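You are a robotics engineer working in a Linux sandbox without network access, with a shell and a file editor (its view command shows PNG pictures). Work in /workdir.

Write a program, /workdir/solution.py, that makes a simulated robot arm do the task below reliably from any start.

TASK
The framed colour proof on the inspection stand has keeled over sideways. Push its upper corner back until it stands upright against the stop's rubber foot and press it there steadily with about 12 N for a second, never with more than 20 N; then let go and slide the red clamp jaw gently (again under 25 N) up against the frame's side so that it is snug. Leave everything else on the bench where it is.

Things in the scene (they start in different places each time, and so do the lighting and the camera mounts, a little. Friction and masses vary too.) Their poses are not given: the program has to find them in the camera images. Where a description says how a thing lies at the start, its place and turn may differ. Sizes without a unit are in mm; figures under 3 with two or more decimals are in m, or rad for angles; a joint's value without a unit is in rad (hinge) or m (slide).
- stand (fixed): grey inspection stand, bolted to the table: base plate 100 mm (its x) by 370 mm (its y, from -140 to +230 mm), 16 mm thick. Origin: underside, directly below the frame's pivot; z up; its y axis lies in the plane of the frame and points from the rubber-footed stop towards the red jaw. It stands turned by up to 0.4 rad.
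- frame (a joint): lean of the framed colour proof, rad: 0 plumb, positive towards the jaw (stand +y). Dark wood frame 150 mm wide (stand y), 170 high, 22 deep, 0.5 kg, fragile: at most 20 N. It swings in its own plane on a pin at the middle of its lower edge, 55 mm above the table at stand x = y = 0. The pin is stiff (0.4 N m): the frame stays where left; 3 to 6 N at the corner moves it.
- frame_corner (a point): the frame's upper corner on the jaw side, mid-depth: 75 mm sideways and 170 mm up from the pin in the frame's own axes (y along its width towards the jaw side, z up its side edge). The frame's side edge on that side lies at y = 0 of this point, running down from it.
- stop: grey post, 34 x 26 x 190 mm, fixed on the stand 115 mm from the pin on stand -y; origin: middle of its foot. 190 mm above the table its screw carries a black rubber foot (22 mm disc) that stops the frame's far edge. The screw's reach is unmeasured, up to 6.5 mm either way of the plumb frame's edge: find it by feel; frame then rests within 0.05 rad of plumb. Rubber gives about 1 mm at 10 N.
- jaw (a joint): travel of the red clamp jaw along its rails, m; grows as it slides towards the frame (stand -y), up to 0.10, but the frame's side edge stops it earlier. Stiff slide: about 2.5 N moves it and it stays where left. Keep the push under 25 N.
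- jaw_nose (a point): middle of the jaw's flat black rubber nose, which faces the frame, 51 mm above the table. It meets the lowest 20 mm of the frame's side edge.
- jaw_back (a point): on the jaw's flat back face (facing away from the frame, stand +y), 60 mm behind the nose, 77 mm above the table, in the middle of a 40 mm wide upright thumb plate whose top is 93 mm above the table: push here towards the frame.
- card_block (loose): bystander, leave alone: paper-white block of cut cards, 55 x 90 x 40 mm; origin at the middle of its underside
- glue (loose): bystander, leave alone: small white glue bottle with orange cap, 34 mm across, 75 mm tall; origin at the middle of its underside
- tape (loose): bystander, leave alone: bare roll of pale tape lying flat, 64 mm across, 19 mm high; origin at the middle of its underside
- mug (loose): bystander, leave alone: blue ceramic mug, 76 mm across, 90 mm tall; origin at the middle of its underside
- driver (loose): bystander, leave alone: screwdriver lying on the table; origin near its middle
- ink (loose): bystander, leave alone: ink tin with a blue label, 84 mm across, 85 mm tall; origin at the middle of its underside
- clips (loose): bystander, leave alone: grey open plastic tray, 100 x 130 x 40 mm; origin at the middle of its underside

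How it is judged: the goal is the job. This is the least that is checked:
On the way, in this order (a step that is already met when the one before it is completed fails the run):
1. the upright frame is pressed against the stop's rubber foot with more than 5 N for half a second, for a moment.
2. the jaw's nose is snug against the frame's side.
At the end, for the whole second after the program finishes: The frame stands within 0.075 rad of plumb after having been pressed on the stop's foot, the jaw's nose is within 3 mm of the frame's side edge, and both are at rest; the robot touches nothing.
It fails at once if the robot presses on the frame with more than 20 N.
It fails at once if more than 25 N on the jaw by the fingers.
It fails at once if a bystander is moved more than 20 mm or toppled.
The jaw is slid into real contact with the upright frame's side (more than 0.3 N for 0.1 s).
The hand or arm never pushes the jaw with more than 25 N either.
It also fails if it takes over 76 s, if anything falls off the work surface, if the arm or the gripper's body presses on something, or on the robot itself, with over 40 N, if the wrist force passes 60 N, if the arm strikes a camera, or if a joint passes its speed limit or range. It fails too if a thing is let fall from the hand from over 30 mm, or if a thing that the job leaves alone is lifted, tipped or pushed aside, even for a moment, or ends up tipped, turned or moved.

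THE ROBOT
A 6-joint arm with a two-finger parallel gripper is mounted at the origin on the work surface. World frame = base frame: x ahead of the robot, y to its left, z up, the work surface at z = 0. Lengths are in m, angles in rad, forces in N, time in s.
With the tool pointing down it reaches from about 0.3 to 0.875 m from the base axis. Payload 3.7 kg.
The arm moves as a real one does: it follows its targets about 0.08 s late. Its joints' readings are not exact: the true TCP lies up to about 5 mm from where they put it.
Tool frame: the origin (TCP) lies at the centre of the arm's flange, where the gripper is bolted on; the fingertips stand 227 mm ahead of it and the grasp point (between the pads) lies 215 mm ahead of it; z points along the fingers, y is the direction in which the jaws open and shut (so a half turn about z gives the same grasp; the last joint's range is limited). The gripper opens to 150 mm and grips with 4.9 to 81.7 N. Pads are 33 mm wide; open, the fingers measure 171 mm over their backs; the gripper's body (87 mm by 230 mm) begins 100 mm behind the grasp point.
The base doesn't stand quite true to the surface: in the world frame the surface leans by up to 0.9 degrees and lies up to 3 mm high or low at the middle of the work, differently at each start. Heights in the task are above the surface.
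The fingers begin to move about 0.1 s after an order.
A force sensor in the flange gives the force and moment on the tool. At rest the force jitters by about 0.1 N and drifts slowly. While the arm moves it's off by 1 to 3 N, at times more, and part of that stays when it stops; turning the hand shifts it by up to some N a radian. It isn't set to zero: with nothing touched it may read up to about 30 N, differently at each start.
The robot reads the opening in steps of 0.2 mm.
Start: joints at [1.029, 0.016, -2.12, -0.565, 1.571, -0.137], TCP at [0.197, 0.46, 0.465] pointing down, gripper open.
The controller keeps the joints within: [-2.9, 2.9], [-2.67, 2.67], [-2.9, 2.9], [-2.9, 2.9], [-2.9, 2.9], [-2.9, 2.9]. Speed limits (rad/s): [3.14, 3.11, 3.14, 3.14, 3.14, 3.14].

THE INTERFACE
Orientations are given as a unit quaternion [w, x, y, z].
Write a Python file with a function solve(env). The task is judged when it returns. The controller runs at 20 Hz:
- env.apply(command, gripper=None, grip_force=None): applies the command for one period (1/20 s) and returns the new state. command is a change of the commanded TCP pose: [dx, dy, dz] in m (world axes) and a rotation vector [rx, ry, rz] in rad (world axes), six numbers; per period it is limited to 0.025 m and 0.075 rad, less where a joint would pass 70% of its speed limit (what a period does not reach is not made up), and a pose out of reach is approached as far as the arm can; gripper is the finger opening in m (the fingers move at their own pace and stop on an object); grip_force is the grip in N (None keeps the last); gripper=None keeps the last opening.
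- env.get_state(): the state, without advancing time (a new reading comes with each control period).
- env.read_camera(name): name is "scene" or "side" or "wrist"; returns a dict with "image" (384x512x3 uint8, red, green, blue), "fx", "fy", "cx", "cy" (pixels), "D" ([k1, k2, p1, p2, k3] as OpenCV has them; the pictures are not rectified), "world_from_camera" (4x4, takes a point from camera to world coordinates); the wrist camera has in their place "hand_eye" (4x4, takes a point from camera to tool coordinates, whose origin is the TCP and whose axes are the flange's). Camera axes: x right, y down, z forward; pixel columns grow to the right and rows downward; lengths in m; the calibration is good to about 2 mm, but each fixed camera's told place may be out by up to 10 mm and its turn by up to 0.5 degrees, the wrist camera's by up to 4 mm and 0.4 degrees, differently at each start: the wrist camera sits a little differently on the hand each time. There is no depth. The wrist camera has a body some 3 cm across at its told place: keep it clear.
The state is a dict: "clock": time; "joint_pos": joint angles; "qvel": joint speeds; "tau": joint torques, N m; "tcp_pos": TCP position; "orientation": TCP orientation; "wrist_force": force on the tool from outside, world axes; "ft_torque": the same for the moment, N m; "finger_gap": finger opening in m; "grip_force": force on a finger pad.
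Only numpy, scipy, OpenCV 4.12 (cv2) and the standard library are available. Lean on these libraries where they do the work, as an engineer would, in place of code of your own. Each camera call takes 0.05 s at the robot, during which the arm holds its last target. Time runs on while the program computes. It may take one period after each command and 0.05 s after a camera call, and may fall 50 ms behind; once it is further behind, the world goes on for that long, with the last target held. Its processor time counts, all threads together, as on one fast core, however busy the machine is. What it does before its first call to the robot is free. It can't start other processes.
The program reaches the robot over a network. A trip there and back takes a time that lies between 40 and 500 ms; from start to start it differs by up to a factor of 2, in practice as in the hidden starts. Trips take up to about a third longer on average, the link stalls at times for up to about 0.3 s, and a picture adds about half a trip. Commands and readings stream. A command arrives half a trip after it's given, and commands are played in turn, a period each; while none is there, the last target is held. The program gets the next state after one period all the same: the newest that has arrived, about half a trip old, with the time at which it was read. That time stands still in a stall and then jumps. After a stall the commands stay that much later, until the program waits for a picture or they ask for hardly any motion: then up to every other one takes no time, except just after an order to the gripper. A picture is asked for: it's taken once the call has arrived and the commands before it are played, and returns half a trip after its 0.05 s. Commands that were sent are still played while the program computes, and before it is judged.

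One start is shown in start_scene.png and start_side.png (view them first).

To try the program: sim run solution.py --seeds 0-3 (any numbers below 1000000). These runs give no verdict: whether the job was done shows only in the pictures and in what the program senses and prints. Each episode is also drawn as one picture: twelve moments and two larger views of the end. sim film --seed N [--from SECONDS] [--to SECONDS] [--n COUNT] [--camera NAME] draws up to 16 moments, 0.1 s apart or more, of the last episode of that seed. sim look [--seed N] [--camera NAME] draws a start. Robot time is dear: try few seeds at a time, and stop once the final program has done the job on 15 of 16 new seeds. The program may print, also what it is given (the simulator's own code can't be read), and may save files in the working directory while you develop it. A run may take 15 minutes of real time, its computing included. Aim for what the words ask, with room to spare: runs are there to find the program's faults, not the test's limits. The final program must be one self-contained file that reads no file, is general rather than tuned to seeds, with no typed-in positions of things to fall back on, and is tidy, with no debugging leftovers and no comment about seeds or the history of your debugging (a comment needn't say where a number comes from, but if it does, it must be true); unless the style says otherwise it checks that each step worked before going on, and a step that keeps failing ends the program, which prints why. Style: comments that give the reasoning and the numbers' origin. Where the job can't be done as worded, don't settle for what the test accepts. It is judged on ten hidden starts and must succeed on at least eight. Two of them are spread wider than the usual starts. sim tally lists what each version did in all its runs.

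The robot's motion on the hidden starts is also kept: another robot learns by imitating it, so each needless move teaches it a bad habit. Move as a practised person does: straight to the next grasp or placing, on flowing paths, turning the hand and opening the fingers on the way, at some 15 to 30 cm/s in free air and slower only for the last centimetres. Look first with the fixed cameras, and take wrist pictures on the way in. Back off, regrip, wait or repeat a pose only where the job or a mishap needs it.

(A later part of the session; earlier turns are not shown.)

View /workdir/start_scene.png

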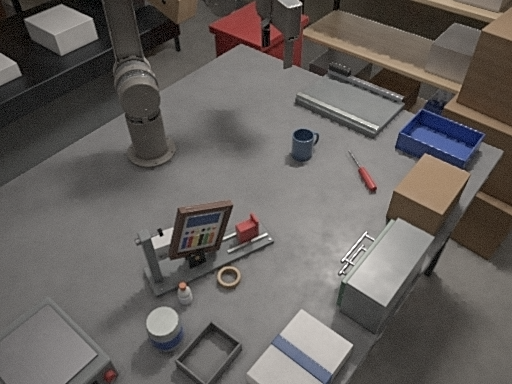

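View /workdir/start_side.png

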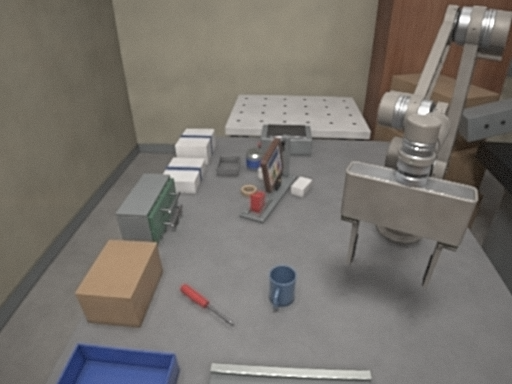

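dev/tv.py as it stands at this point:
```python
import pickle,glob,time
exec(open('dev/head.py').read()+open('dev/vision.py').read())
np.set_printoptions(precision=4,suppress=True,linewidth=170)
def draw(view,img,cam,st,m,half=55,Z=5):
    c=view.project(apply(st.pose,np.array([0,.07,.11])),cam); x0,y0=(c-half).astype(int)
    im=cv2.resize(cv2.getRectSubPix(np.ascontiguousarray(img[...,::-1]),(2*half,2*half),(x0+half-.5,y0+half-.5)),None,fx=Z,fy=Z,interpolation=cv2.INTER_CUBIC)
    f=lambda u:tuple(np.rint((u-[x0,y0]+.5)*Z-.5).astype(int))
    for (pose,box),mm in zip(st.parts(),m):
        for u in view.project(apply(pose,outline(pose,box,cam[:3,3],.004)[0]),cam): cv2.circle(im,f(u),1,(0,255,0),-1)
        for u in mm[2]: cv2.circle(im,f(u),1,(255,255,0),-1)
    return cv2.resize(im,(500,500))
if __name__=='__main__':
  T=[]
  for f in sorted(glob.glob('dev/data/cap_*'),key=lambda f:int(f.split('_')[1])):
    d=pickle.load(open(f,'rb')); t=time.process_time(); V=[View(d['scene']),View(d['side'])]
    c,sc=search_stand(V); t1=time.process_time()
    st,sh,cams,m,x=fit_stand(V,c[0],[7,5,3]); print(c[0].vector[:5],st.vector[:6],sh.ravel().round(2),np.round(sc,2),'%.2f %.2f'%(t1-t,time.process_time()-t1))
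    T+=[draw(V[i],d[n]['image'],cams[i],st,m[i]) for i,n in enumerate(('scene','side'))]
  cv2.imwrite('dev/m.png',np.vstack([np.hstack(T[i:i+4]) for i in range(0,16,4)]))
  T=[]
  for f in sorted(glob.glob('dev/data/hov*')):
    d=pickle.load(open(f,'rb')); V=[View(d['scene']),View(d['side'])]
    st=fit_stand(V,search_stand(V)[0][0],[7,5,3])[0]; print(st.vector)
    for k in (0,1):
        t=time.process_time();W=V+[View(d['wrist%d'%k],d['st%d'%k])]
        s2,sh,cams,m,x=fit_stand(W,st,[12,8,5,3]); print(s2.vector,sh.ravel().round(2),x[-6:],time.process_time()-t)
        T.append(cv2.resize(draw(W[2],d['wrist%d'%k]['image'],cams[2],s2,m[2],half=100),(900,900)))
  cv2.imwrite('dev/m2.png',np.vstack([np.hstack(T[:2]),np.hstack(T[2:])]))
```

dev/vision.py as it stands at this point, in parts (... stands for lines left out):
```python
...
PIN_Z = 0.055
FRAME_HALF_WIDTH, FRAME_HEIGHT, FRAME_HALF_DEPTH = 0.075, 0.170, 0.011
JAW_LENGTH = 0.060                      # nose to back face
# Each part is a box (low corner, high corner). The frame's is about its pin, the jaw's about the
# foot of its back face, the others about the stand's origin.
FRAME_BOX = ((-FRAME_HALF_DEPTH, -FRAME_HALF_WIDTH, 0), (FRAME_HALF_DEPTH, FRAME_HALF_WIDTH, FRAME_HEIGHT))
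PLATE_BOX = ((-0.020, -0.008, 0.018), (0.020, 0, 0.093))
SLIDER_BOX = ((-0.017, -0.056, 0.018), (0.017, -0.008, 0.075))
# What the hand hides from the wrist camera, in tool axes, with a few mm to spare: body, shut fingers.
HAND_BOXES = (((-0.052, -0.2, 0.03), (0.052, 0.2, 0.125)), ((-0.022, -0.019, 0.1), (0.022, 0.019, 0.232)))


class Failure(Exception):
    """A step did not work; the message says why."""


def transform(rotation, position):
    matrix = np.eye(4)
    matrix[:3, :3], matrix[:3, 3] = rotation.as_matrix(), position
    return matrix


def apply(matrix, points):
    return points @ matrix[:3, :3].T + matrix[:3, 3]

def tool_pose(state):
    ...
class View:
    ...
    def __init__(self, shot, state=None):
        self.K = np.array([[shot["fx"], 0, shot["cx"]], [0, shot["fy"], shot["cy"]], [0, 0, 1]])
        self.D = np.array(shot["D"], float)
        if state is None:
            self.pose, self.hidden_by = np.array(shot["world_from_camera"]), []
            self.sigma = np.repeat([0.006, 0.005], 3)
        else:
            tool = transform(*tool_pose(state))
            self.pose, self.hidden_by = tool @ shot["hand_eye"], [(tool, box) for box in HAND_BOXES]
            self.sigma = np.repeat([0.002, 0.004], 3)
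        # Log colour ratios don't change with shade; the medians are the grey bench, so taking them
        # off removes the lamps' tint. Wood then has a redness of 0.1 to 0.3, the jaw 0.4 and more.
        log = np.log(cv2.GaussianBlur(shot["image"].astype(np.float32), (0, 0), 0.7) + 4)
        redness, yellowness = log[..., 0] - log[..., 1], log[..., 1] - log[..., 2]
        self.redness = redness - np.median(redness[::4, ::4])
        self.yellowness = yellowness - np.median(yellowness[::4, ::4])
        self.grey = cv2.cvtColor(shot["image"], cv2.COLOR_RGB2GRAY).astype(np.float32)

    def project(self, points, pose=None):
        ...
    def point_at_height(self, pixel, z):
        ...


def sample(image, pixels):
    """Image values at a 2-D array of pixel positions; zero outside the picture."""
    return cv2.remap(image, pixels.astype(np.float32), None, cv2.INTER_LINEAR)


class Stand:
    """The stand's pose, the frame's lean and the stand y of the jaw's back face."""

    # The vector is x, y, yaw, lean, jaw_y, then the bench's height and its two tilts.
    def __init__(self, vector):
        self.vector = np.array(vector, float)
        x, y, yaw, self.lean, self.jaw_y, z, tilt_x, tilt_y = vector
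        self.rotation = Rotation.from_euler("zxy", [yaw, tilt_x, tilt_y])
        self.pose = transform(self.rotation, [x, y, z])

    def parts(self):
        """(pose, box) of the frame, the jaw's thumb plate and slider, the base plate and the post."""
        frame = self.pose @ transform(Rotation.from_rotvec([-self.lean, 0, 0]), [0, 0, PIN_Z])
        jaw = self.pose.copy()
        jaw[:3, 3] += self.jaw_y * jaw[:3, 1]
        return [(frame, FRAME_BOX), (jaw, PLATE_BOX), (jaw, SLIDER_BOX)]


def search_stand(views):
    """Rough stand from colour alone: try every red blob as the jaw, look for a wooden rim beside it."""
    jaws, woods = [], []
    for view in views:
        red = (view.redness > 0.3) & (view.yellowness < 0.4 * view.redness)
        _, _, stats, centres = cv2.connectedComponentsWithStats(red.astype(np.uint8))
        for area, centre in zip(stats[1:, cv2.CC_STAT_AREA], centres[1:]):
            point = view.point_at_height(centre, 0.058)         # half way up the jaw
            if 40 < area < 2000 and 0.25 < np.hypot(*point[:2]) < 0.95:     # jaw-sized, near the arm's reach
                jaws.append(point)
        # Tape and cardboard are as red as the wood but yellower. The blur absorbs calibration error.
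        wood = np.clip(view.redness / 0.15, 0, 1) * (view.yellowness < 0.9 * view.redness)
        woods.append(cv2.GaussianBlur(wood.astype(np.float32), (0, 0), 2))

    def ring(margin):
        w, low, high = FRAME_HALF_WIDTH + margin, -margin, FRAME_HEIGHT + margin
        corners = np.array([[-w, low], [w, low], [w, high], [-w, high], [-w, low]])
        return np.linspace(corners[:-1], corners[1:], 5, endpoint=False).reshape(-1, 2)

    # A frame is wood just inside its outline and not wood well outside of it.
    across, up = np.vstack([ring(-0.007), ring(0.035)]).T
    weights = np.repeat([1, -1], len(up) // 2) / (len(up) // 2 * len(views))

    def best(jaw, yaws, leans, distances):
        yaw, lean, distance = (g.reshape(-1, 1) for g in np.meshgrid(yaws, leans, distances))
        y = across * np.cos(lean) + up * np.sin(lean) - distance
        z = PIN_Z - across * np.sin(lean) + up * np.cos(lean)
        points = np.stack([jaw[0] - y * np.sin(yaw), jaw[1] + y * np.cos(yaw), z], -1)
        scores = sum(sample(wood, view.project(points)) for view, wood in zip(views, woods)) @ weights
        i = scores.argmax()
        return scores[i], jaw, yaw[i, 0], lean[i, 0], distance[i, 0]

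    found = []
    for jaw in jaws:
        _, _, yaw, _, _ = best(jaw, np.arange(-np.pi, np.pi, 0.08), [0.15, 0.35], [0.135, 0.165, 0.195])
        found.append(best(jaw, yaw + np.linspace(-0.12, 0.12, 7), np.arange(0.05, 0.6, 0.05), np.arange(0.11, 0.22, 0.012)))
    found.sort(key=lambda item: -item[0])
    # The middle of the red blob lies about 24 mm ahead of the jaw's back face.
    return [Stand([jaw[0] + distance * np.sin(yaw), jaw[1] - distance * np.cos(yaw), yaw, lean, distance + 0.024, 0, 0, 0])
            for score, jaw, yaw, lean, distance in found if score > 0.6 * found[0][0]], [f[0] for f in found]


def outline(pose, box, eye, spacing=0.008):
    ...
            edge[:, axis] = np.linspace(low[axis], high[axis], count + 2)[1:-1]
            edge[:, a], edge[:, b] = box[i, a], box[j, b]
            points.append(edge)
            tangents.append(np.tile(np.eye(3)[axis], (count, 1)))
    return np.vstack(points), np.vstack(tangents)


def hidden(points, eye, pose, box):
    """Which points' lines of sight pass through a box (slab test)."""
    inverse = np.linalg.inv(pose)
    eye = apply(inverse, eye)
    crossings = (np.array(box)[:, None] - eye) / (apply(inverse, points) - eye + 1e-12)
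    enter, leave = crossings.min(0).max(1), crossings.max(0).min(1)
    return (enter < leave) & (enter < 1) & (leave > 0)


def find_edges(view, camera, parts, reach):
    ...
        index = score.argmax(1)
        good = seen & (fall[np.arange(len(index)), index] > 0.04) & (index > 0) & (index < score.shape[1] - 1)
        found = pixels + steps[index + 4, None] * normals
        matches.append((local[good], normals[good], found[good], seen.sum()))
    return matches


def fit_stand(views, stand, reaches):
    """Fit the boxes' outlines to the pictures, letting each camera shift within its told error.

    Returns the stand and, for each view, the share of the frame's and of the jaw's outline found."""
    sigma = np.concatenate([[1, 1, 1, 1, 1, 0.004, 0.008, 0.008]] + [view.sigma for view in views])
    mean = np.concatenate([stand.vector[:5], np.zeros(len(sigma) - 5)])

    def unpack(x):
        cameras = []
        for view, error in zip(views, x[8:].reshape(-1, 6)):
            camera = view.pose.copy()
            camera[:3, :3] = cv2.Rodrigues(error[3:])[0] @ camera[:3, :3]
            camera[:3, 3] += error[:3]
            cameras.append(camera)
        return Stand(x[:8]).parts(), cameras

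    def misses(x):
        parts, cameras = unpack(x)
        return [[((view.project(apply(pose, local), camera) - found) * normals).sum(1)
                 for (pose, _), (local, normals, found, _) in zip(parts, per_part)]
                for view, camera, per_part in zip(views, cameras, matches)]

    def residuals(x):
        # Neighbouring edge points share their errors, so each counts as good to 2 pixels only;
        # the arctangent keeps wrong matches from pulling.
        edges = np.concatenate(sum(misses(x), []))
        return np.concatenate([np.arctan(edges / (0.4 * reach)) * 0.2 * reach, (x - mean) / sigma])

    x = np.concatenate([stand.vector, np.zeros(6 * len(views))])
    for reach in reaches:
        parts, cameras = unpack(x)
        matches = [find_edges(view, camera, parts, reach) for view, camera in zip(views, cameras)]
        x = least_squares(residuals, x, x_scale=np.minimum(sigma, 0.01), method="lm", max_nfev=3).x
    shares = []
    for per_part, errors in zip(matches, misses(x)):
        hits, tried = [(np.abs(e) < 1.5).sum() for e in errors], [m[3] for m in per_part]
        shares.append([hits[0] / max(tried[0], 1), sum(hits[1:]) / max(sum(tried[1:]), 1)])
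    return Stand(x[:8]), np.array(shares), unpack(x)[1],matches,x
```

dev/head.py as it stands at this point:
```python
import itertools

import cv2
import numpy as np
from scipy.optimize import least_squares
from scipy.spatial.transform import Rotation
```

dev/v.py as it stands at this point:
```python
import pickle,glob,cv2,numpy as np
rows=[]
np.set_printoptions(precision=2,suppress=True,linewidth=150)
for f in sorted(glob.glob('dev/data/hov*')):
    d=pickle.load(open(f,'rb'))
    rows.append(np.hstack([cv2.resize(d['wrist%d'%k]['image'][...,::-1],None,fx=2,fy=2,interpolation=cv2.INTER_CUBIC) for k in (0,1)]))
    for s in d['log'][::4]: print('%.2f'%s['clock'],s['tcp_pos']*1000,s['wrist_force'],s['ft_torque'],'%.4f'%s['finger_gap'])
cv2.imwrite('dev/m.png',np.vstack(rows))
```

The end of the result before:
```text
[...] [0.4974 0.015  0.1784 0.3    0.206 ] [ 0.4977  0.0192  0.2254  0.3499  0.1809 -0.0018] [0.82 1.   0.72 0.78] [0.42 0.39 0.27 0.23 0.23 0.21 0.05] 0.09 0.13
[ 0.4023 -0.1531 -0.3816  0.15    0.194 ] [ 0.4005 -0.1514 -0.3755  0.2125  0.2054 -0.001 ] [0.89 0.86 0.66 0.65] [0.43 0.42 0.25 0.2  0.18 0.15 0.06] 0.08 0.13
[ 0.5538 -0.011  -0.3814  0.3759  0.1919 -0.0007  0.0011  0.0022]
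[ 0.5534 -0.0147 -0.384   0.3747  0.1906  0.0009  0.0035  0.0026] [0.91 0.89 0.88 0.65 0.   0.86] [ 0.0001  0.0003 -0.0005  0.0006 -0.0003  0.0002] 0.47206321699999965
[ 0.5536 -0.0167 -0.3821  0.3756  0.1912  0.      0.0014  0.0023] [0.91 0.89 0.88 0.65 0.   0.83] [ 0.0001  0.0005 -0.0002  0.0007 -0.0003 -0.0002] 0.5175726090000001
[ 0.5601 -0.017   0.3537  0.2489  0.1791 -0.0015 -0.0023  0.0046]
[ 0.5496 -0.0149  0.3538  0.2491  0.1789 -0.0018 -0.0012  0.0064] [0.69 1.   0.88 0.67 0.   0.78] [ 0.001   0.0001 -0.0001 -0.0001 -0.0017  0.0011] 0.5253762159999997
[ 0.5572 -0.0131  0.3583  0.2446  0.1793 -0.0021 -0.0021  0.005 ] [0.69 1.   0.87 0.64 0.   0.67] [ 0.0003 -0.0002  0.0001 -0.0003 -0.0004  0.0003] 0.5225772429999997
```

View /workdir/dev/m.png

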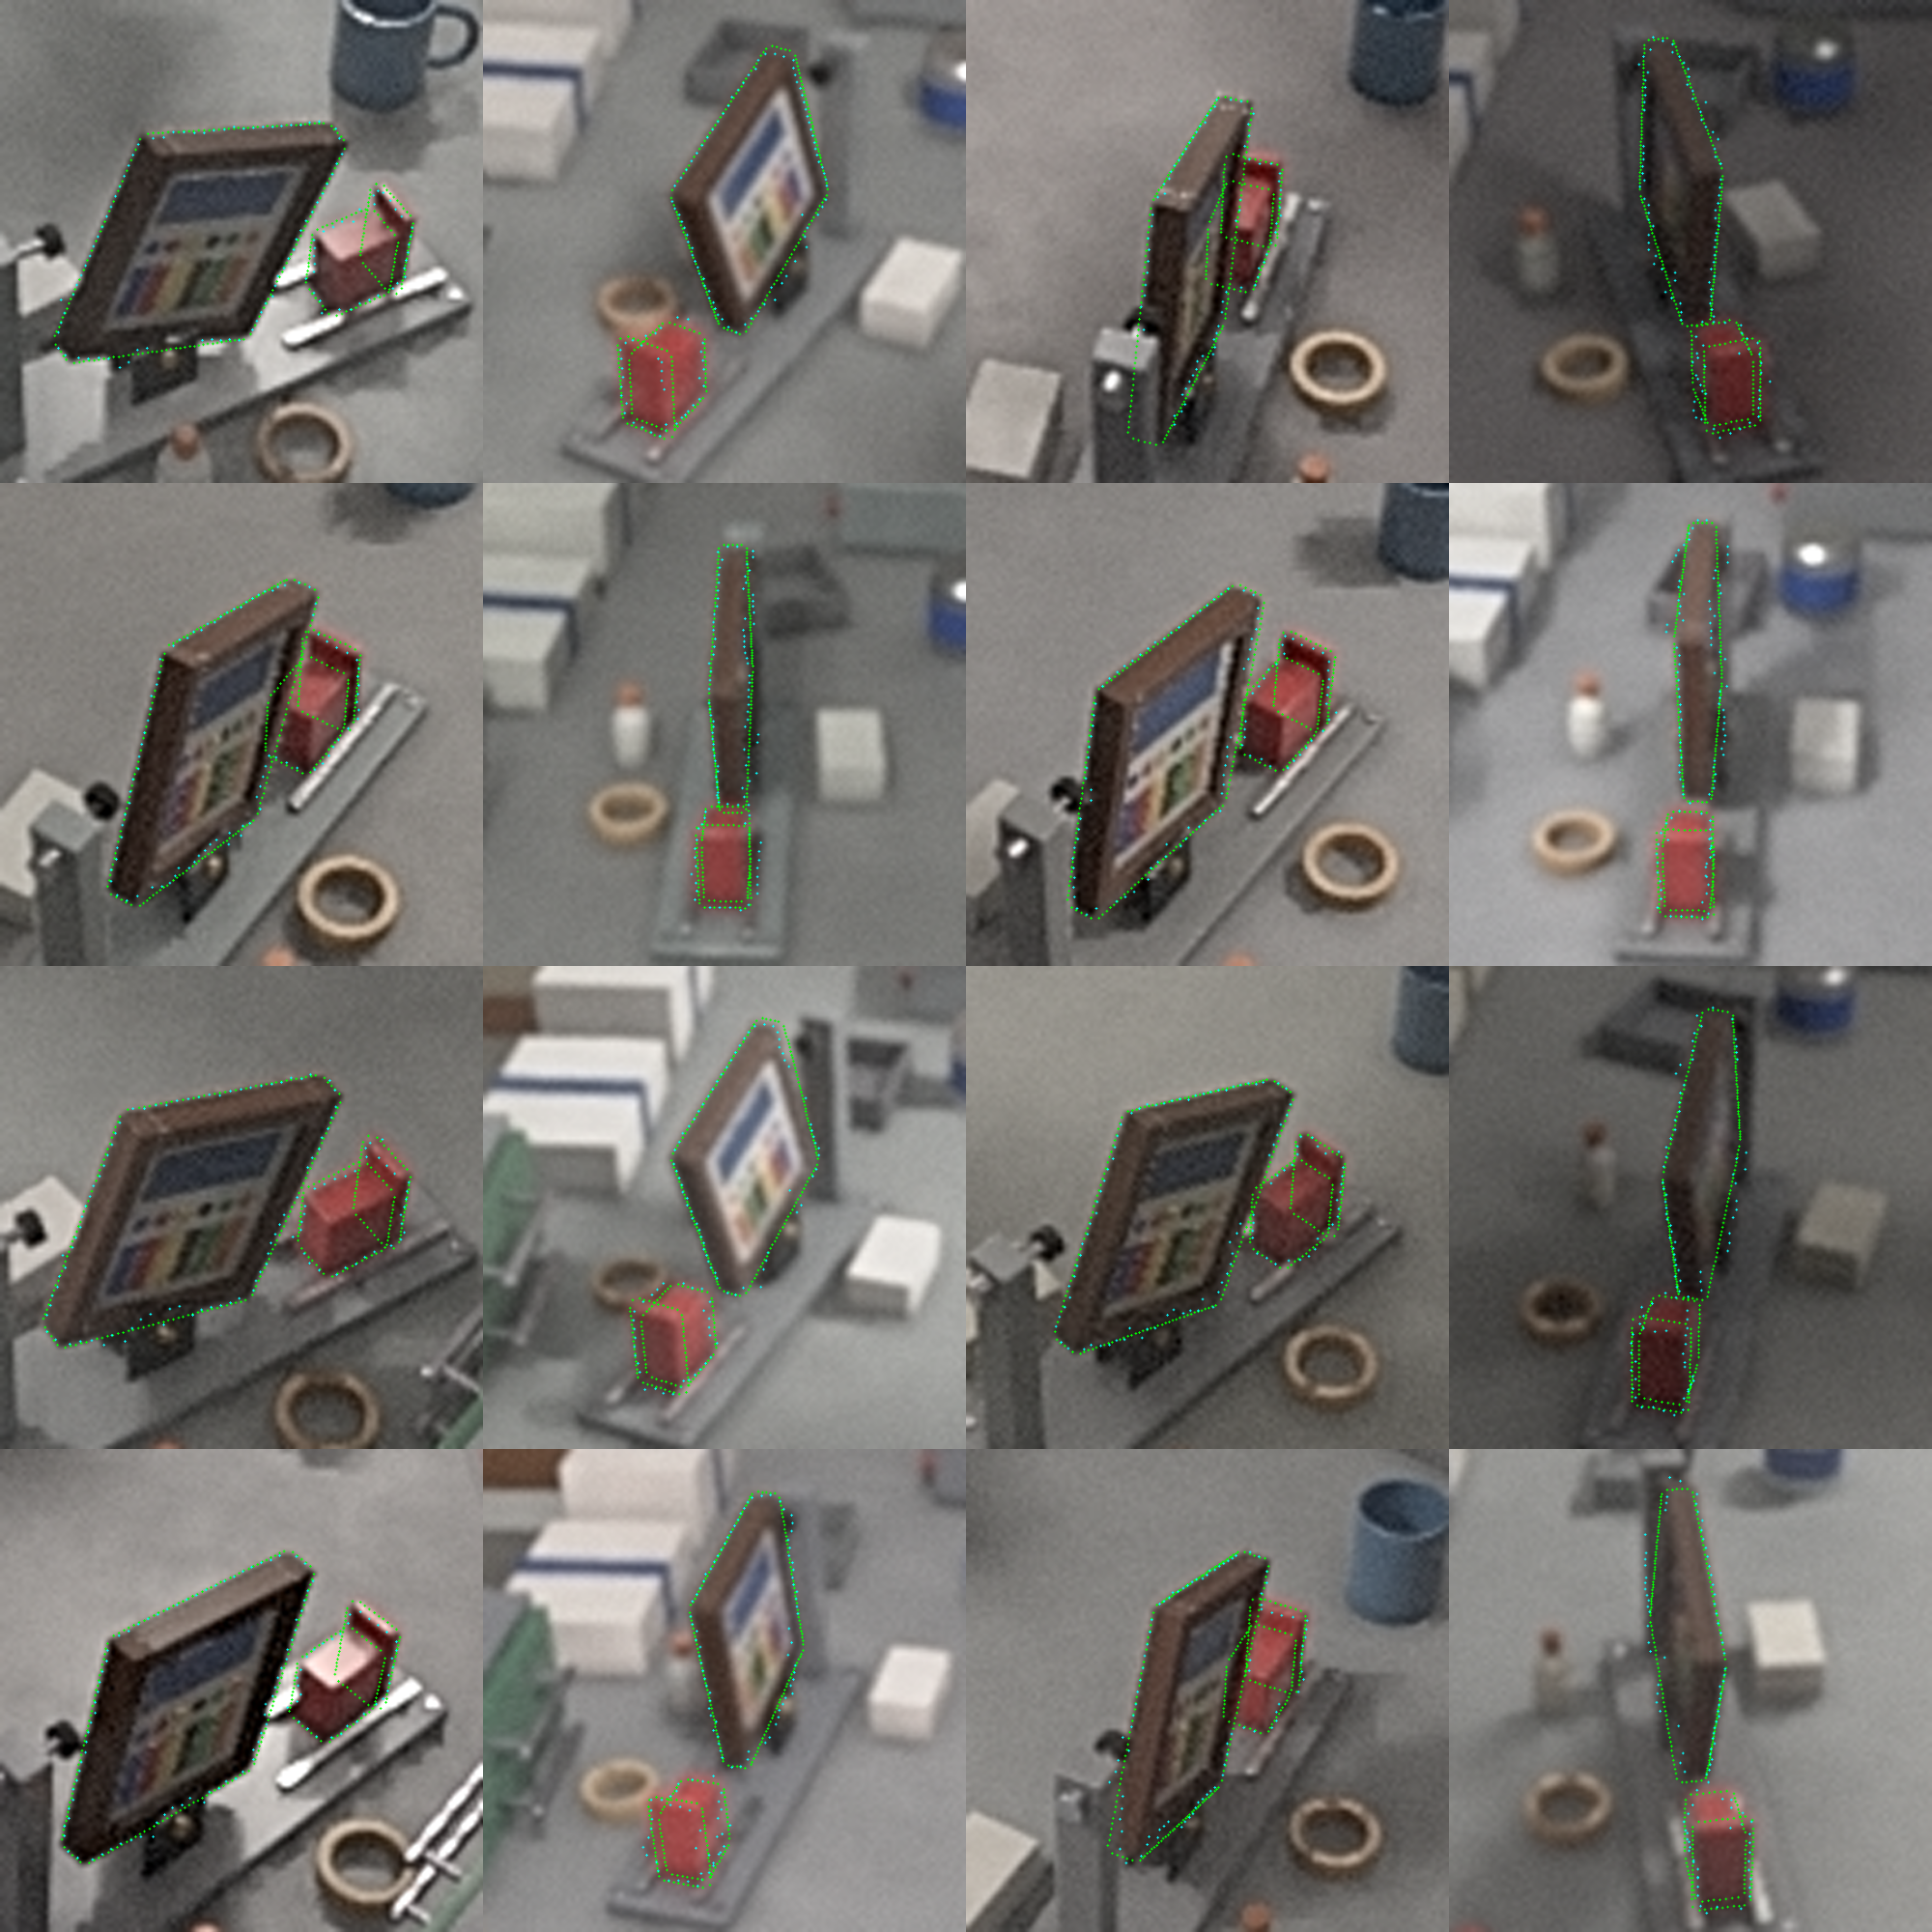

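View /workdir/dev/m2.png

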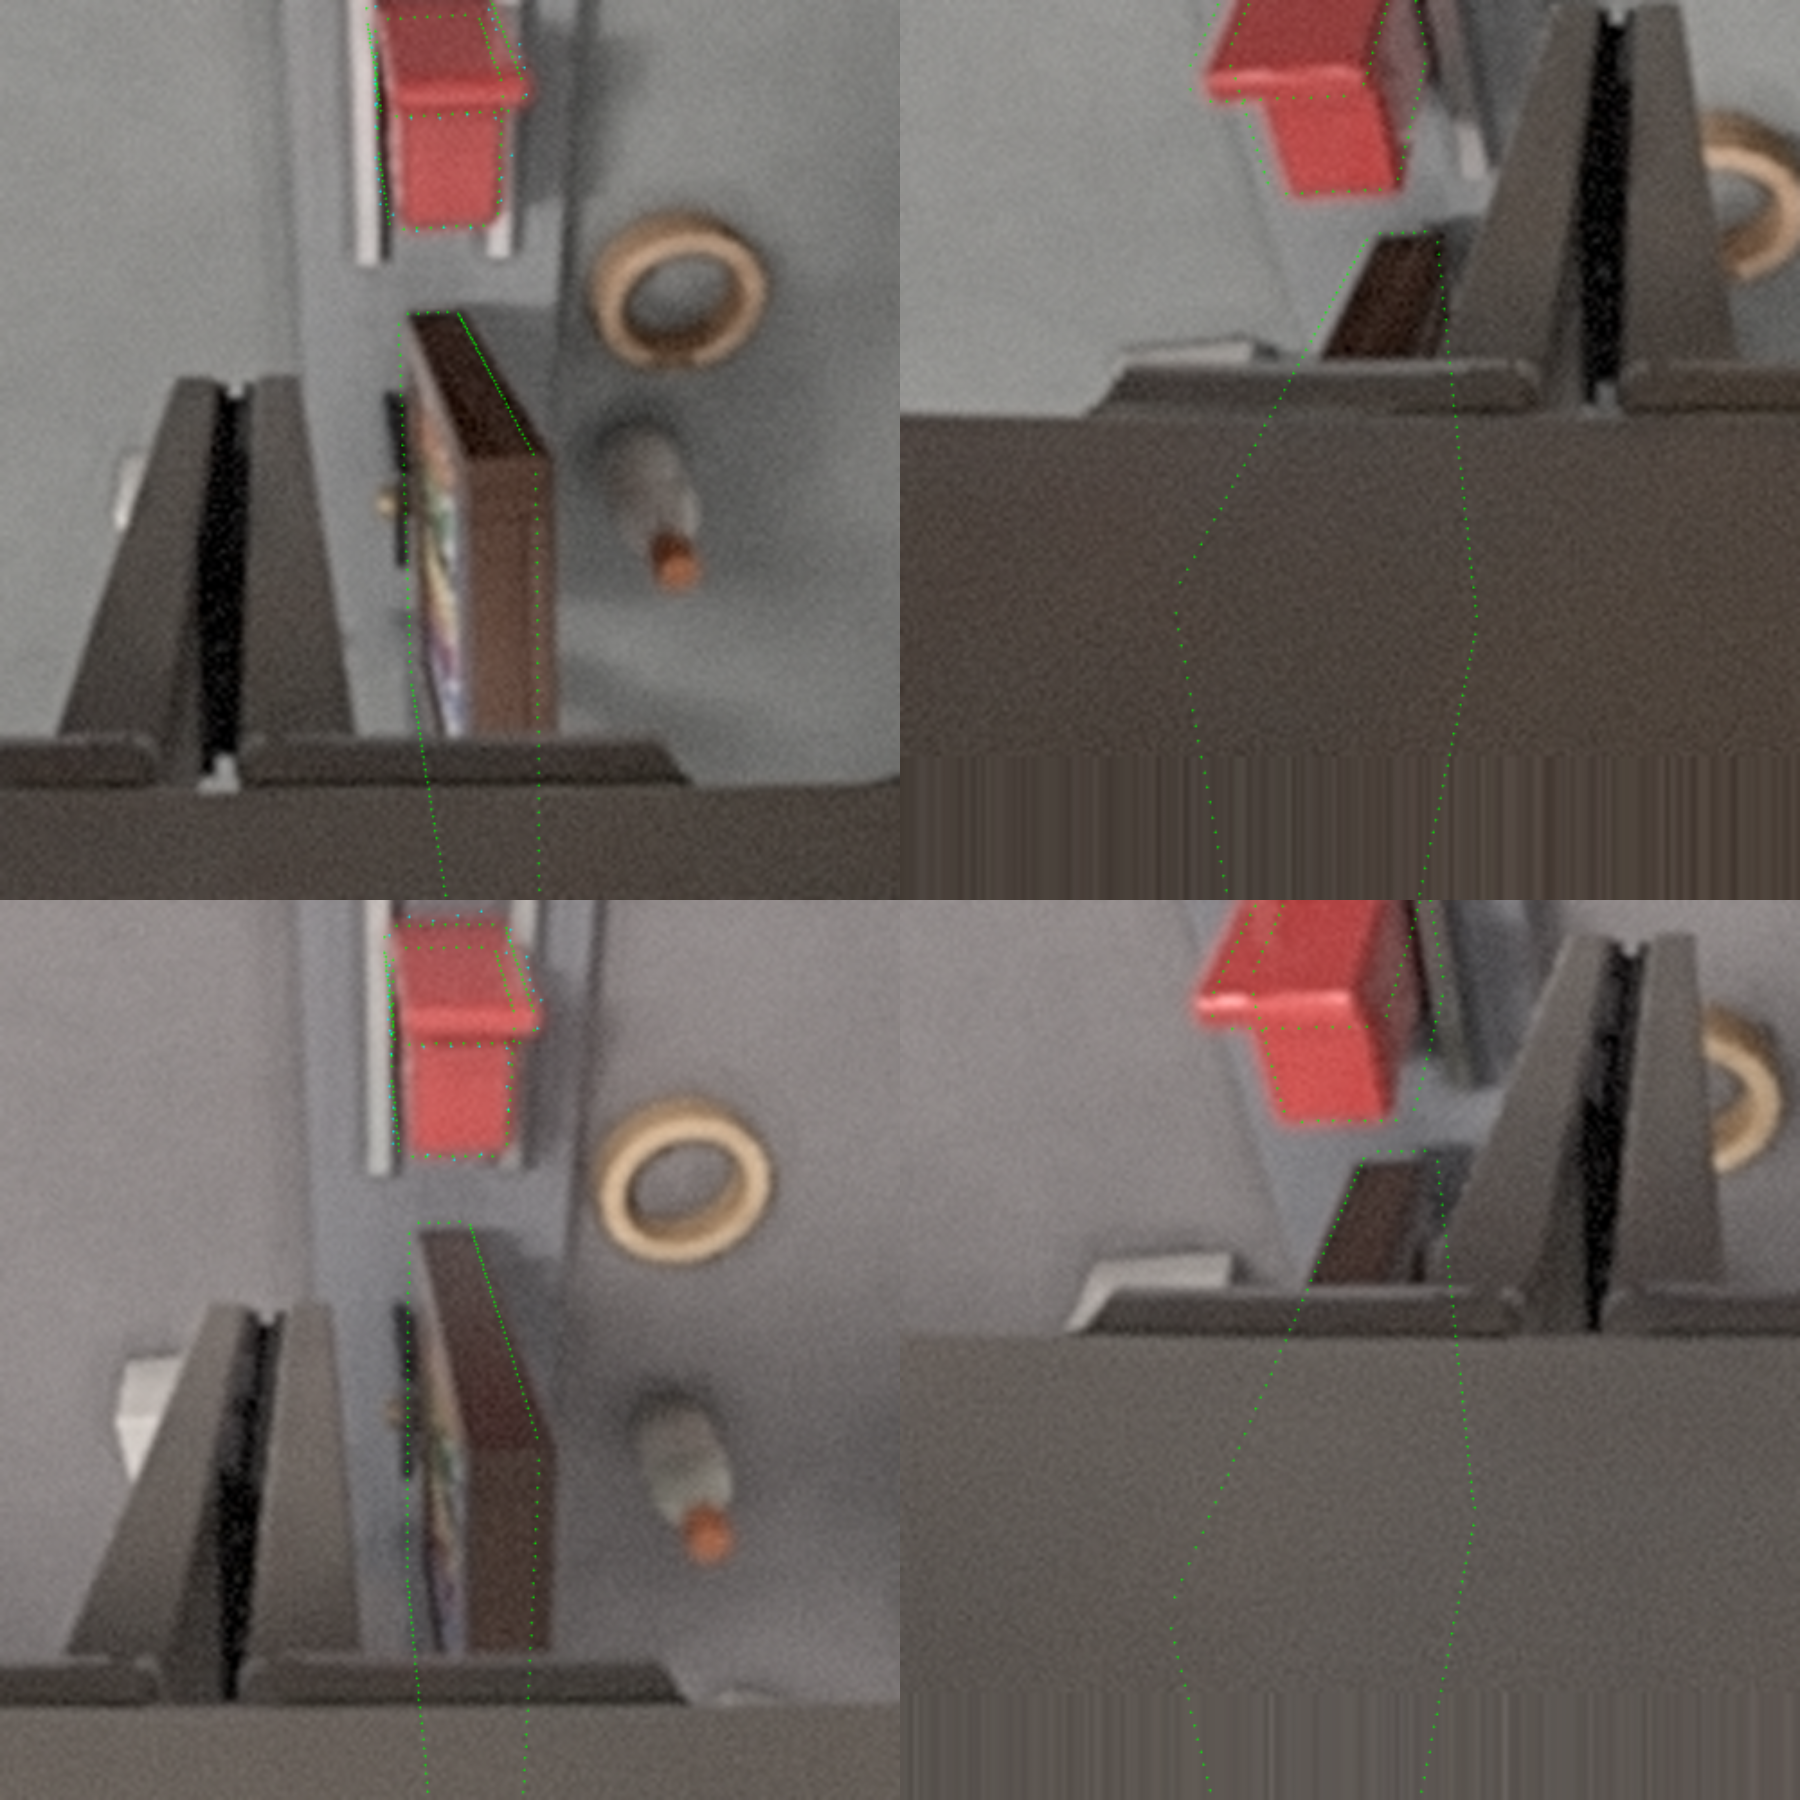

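```bash
cd /workdir; python3 - <<'E'
s=open('dev/vision.py').read()
s=s.replace("((-0.052, -0.2, 0.03), (0.052, 0.2, 0.125))","((-0.052, -0.2, 0.062), (0.052, 0.2, 0.125))")
a=s.index("class Stand:"); b=s.index("def search_stand")
s=s[:a]+'''class Stand:
    """An estimate of x, y, yaw, lean, the stand y of the jaw's back, the bench's height and two tilts."""

    # Unless told better, only the bench is known: up to 3 mm off, plus the arm's own error, and 0.9 degrees.
    def __init__(self, vector, covariance=np.diag([1, 1, 1, 1, 1, 0.004, 0.008, 0.008]) ** 2):
        self.vector, self.covariance = np.array(vector), covariance
        x, y, yaw, self.lean, self.jaw_y, z, tilt_x, tilt_y = vector
        self.pose = transform([tilt_x, tilt_y, 0], [x, y, z]) @ transform([0, 0, yaw], [0, 0, 0])

    def parts(self):
        """(pose, box) of the frame, the jaw's thumb plate and the jaw's slider."""
        frame = self.pose @ transform([-self.lean, 0, 0], [0, 0, PIN_Z])
        jaw = self.pose @ transform([0, 0, 0], [0, self.jaw_y, 0])
        return [(frame, FRAME_BOX), (jaw, PLATE_BOX), (jaw, SLIDER_BOX)]


'''+s[b:]
s=s.replace('''def transform(rotation, position):
    matrix = np.eye(4)
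    matrix[:3, :3], matrix[:3, 3] = rotation.as_matrix(), position
''','''def transform(rotation_vector, position):
    matrix = np.eye(4)
    matrix[:3, :3], matrix[:3, 3] = cv2.Rodrigues(np.array(rotation_vector, float))[0], position
''')
s=s.replace("tool = transform(*tool_pose(state))","rotation, position = tool_pose(state)\n            tool = transform(rotation.as_rotvec(), position)")
s=s.replace('''def hidden(points, eye, pose, box):
    """Which points' lines of sight pass through a box (slab test)."""''','''def overlaps(points, eye, pose, box):
    """Which points appear on top of a box or behind it (slab test along the lines of sight)."""''').replace('''    enter, leave = crossings.min(0).max(1), crossings.max(0).min(1)
    return (enter < leave) & (enter < 1) & (leave > 0)''','''    return crossings.min(0).max(1) < crossings.max(0).min(1)''').replace("~hidden(","~overlaps(")
a=s.index("def fit_stand")
s=s[:a]+'''def fit_stand(views, prior, reaches):
    """Fit the boxes' outlines to the pictures, letting each camera shift within its told error.

    Returns the stand and, for each view, the share of the frame's and of the jaw's outline found."""
    mean = np.concatenate([prior.vector, np.zeros(6 * len(views))])
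    covariance = block_diag(prior.covariance, *(np.diag(view.sigma ** 2) for view in views))
    whiten = np.linalg.inv(np.linalg.cholesky(covariance))

    def unpack(x):
        errors = x[8:].reshape(-1, 2, 3)
        return Stand(x[:8]).parts(), [view.pose @ transform(*error) for view, error in zip(views, errors)]

    def misses(x):
        parts, cameras = unpack(x)
        return [[((view.project(apply(pose, local), camera) - found) * normals).sum(1)
                 for (pose, _), (local, normals, found, _) in zip(parts, per_part)]
                for view, camera, per_part in zip(views, cameras, matches)]

    def residuals(x):
        # Neighbouring edge points share their errors, so each counts as good to 2 pixels only;
        # the arctangent keeps wrong matches from pulling.
        edges, limit = np.concatenate(sum(misses(x), [])), 0.5 * reach
        return np.concatenate([limit * np.arctan(edges / limit) / 2, whiten @ (x - mean)])

    x = mean
    for reach in reaches:
        parts, cameras = unpack(x)
        matches = [find_edges(view, camera, parts, reach) for view, camera in zip(views, cameras)]
        result = least_squares(residuals, x, x_scale=0.05, max_nfev=3)
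        x = result.x
    shares = []
    for per_part, errors in zip(matches, misses(x)):
        hits, tried = [(np.abs(e) < 1.5).sum() for e in errors], [match[3] for match in per_part]
        shares.append([hits[0] / max(tried[0], 1), sum(hits[1:]) / max(sum(tried[1:]), 1)])
    return Stand(x[:8], np.linalg.inv(result.jac.T @ result.jac)[:8, :8]), np.array(shares), unpack(x)[1],matches,result
'''
s=s.replace("np.repeat([0.006, 0.005], 3)","np.repeat([0.005, 0.006], 3)").replace("np.repeat([0.002, 0.004], 3)","np.repeat([0.004, 0.0025], 3)")
s=s.replace("((-0.017, -0.056, 0.018), (0.017, -0.008, 0.075))","((-0.015, -0.056, 0.018), (0.015, -0.008, 0.075))")
open('dev/vision.py','w').write(s)
h=open('dev/head.py').read().replace("from scipy.opt","from scipy.linalg import block_diag\nfrom scipy.opt"); open('dev/head.py','w').write(h)
t=open('dev/tv.py').read().replace("W=V+[","W=[").replace("x[-6:]","x.x[-6:],np.sqrt(np.diag(s2.covariance))").replace("W[2]","W[0]").replace("cams[2]","cams[0]").replace("m[2],half=100","m[0],half=115").replace("mm[0]","mm[2]").replace("[12,8,5,3]","[14,10,6,3]").replace("[0,.07,.11]","[0,.1,.11]")
open('dev/tv.py','w').write(t)
E
cat > dev/dims.py <<'E'
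import pickle,glob,time
exec(open('dev/head.py').read()+open('dev/vision.py').read())
np.set_printoptions(precision=4,suppress=True,linewidth=170)
sets=[]
for f in sorted(glob.glob('dev/data/hov*'))+sorted(glob.glob('dev/data/cap*')):
    d=pickle.load(open(f,'rb')); V=[View(d['scene']),View(d['side'])]
    st=fit_stand(V,search_stand(V)[0][0],[7,5,3])[0]
    if 'wrist0' in d: V+=[View(d['wrist%d'%k],d['st%d'%k]) for k in (0,1)]
    sets.append([V,Stand(st.vector)])
for it in range(4):
    acc={}
    for S in sets:
        V=S[0]; st,sh,cams,M,r=fit_stand(V,Stand(np.r_[S[1].vector[:5],0,0,0]),[10,6,4,3]); S[1]=st
        for v,c,m in zip(V,cams,M):
            for k in (1,2):
                pose,box=st.parts()[k]; loc,n,fd,_=m[k]
                if not len(loc): continue
                p=v.project(apply(pose,loc),c); e=((fd-p)*n).sum(1); B=np.array(box)
                def J(mask,dv): return (((v.project(apply(pose,loc+mask[:,None]*dv*1e-3),c)-p)*n).sum(1))
                on=lambda i,j:np.isclose(loc[:,j],B[i,j])
                cols=[J(on(1,0),np.array([1,0,0]))+J(on(0,0),np.array([-1,0,0])),J(on(0,1),np.array([0,1,0])),J(on(0,2),np.array([0,0,1])),J(on(1,2),np.array([0,0,1]))]
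                acc.setdefault(k,[]).append(np.c_[np.array(cols).T,e]*(2 if v.hidden_by else 1))
    o={}
    for k in (1,2):
        A=np.vstack(acc[k]); o[k]=least_squares(lambda x:np.r_[A[:,:4]@x-A[:,4],x*.3],np.zeros(4),loss='soft_l1').x*1e-3
    P=np.array(PLATE_BOX);Sb=np.array(SLIDER_BOX)
    P[0,1]+=o[1][1];P[0,2]+=o[1][2]
    Sb[0,0]-=o[2][0];Sb[1,0]+=o[2][0];Sb[0,1]+=o[2][1];Sb[0,2]+=o[2][2];Sb[1,2]+=o[2][3];Sb[1,1]=P[0,1]
    PLATE_BOX,SLIDER_BOX=P,Sb; print(o[1],P.ravel(),Sb.ravel())
E
export OMP_NUM_THREADS=1 OPENBLAS_NUM_THREADS=1; python3 dev/dims.py; python3 dev/tv.py
```

View /workdir/dev/m2.png

```text
[-0.0001  0.0027 -0.0003 -0.0046] [-0.02   -0.0053  0.0177  0.02    0.      0.093 ] [-0.0162 -0.0558  0.0188  0.0162 -0.0053  0.0764]
[-0.0002  0.0001  0.0001 -0.0044] [-0.02   -0.0052  0.0178  0.02    0.      0.093 ] [-0.0163 -0.0559  0.0194  0.0163 -0.0052  0.0761]
[-0.0003  0.0002 -0.0002 -0.0042] [-0.02   -0.005   0.0177  0.02    0.      0.093 ] [-0.0164 -0.0559  0.0197  0.0164 -0.005   0.0763]
[-0.0004 -0.0006 -0.     -0.004 ] [-0.02   -0.0056  0.0176  0.02    0.      0.093 ] [-0.0166 -0.0557  0.0198  0.0166 -0.0056  0.0764]
[ 0.5538 -0.0047 -0.3816  0.35    0.194 ] [ 0.5536 -0.0106 -0.3813  0.3737  0.1909 -0.0006] [0.9  0.89 0.92 0.91] [0.48 0.46 0.31 0.29 0.26 0.25 0.18 0.16 0.06] 0.10 0.12
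[ 0.5656 -0.0266  0.3784  0.5     0.206 ] [ 0.5598 -0.0172  0.3529  0.2401  0.1791 -0.0016] [0.78 1.   0.86 0.78] [0.31 0.3  0.22 0.2  0.16 0.13 0.05] 0.08 0.12
[ 0.5909 -0.0808  0.0184  0.4     0.194 ] [ 0.5937 -0.0792  0.0897  0.3874  0.1814 -0.0006] [0.9  0.95 0.88 0.71] [0.41 0.34 0.24 0.14 0.13 0.09 0.05] 0.07 0.12
[ 0.5711 -0.0745  0.0584  0.25    0.194 ] [ 0.5654 -0.0607  0.0676  0.1787  0.191  -0.0006] [0.76 0.89 0.7  0.83] [0.45 0.42 0.25 0.17 0.15 0.14 0.08] 0.07 0.12
[ 0.6272 -0.0781 -0.3416  0.35    0.194 ] [ 0.6279 -0.073  -0.3352  0.3358  0.1842 -0.0001] [0.88 0.86 0.74 0.85] [0.44 0.44 0.29 0.24 0.17 0.16 0.15 0.15] 0.09 0.12
[ 0.5031  0.0025 -0.1016  0.4     0.182 ] [ 0.4991  0.0041 -0.1002  0.4042  0.187  -0.0001] [0.86 0.94 0.56 0.72] [0.39 0.38 0.21 0.2  0.16 0.13 0.09] 0.08 0.12
[ 0.6504 -0.0888 -0.2216  0.3     0.194 ] [ 0.6513 -0.069  -0.1672  0.1791  0.1958 -0.0023] [0.98 0.86 0.85 0.79] [0.52 0.5  0.24 0.18 0.16 0.12 0.08] 0.08 0.12
[0.5352 0.0219 0.2984 0.55   0.218 ] [ 0.5276  0.0435  0.2512  0.3908  0.1939 -0.0007] [0.84 0.71 0.64 0.84] [0.31 0.29 0.25 0.22 0.19 0.18 0.06] 0.08 0.12
[ 0.5029  0.0876 -0.2616  0.25    0.206 ] [ 0.5042  0.0817 -0.2105  0.2422  0.2105  0.0007] [0.94 0.86 0.78 0.84] [0.57 0.56 0.29 0.27 0.21 0.05] 0.07 0.12
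[ 0.5119 -0.1697 -0.3016  0.3     0.194 ] [ 0.5092 -0.1637 -0.2793  0.2979  0.1885 -0.0013] [0.91 0.86 0.46 0.75] [0.3  0.3  0.24 0.24 0.21 0.15 0.07] 0.08 0.12
[0.4974 0.015  0.1784 0.3    0.206 ] [ 0.4976  0.0196  0.2282  0.3415  0.1805 -0.0021] [0.63 1.   0.72 0.91] [0.42 0.39 0.27 0.23 0.23 0.21 0.05] 0.08 0.12
[ 0.4023 -0.1531 -0.3816  0.15    0.194 ] [ 0.4    -0.1501 -0.3799  0.2108  0.2051 -0.0009] [0.88 0.89 0.64 0.75] [0.43 0.42 0.25 0.2  0.18 0.15 0.06] 0.08 0.12
[ 0.5536 -0.0106 -0.3813  0.3737  0.1909 -0.0006  0.0008  0.003 ]
[ 0.5538 -0.014  -0.3829  0.3739  0.1905  0.0008  0.002   0.0036] [0.   0.53] [ 0.0008  0.0001 -0.0001 -0.0002 -0.0008  0.0004] [0.0033 0.0042 0.0106 0.0192 0.0026 0.0033 0.0071 0.0067] 0.09023116899999994
[ 0.5538 -0.0159 -0.3822  0.3736  0.1905 -0.0001  0.0008  0.0034] [0.   0.83] [ 0.0007 -0.0002  0.0002 -0.0002 -0.0007 -0.0001] [0.004  0.0043 0.0108 0.0192 0.0026 0.0034 0.0072 0.0068] 0.09230857199999942
[ 0.5598 -0.0172  0.3529  0.2401  0.1791 -0.0016 -0.0029  0.0052]
[ 0.5512 -0.0161  0.3528  0.2509  0.1823 -0.0008 -0.0028  0.0068] [1.   0.69] [-0.0003  0.0015  0.0002  0.0013  0.0002  0.0008] [0.0035 0.0046 0.0088 0.0418 0.0034 0.0033 0.0075 0.0062] 0.08965776000000059
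[ 0.5523 -0.015   0.3536  0.2406  0.1795 -0.0018 -0.0029  0.0062] [0.   0.83] [-0.0003  0.0011 -0.0001  0.0011  0.0003  0.0003] [0.0041 0.0067 0.009  0.0448 0.0057 0.0035 0.0076 0.0062] 0.0913698700000003
```

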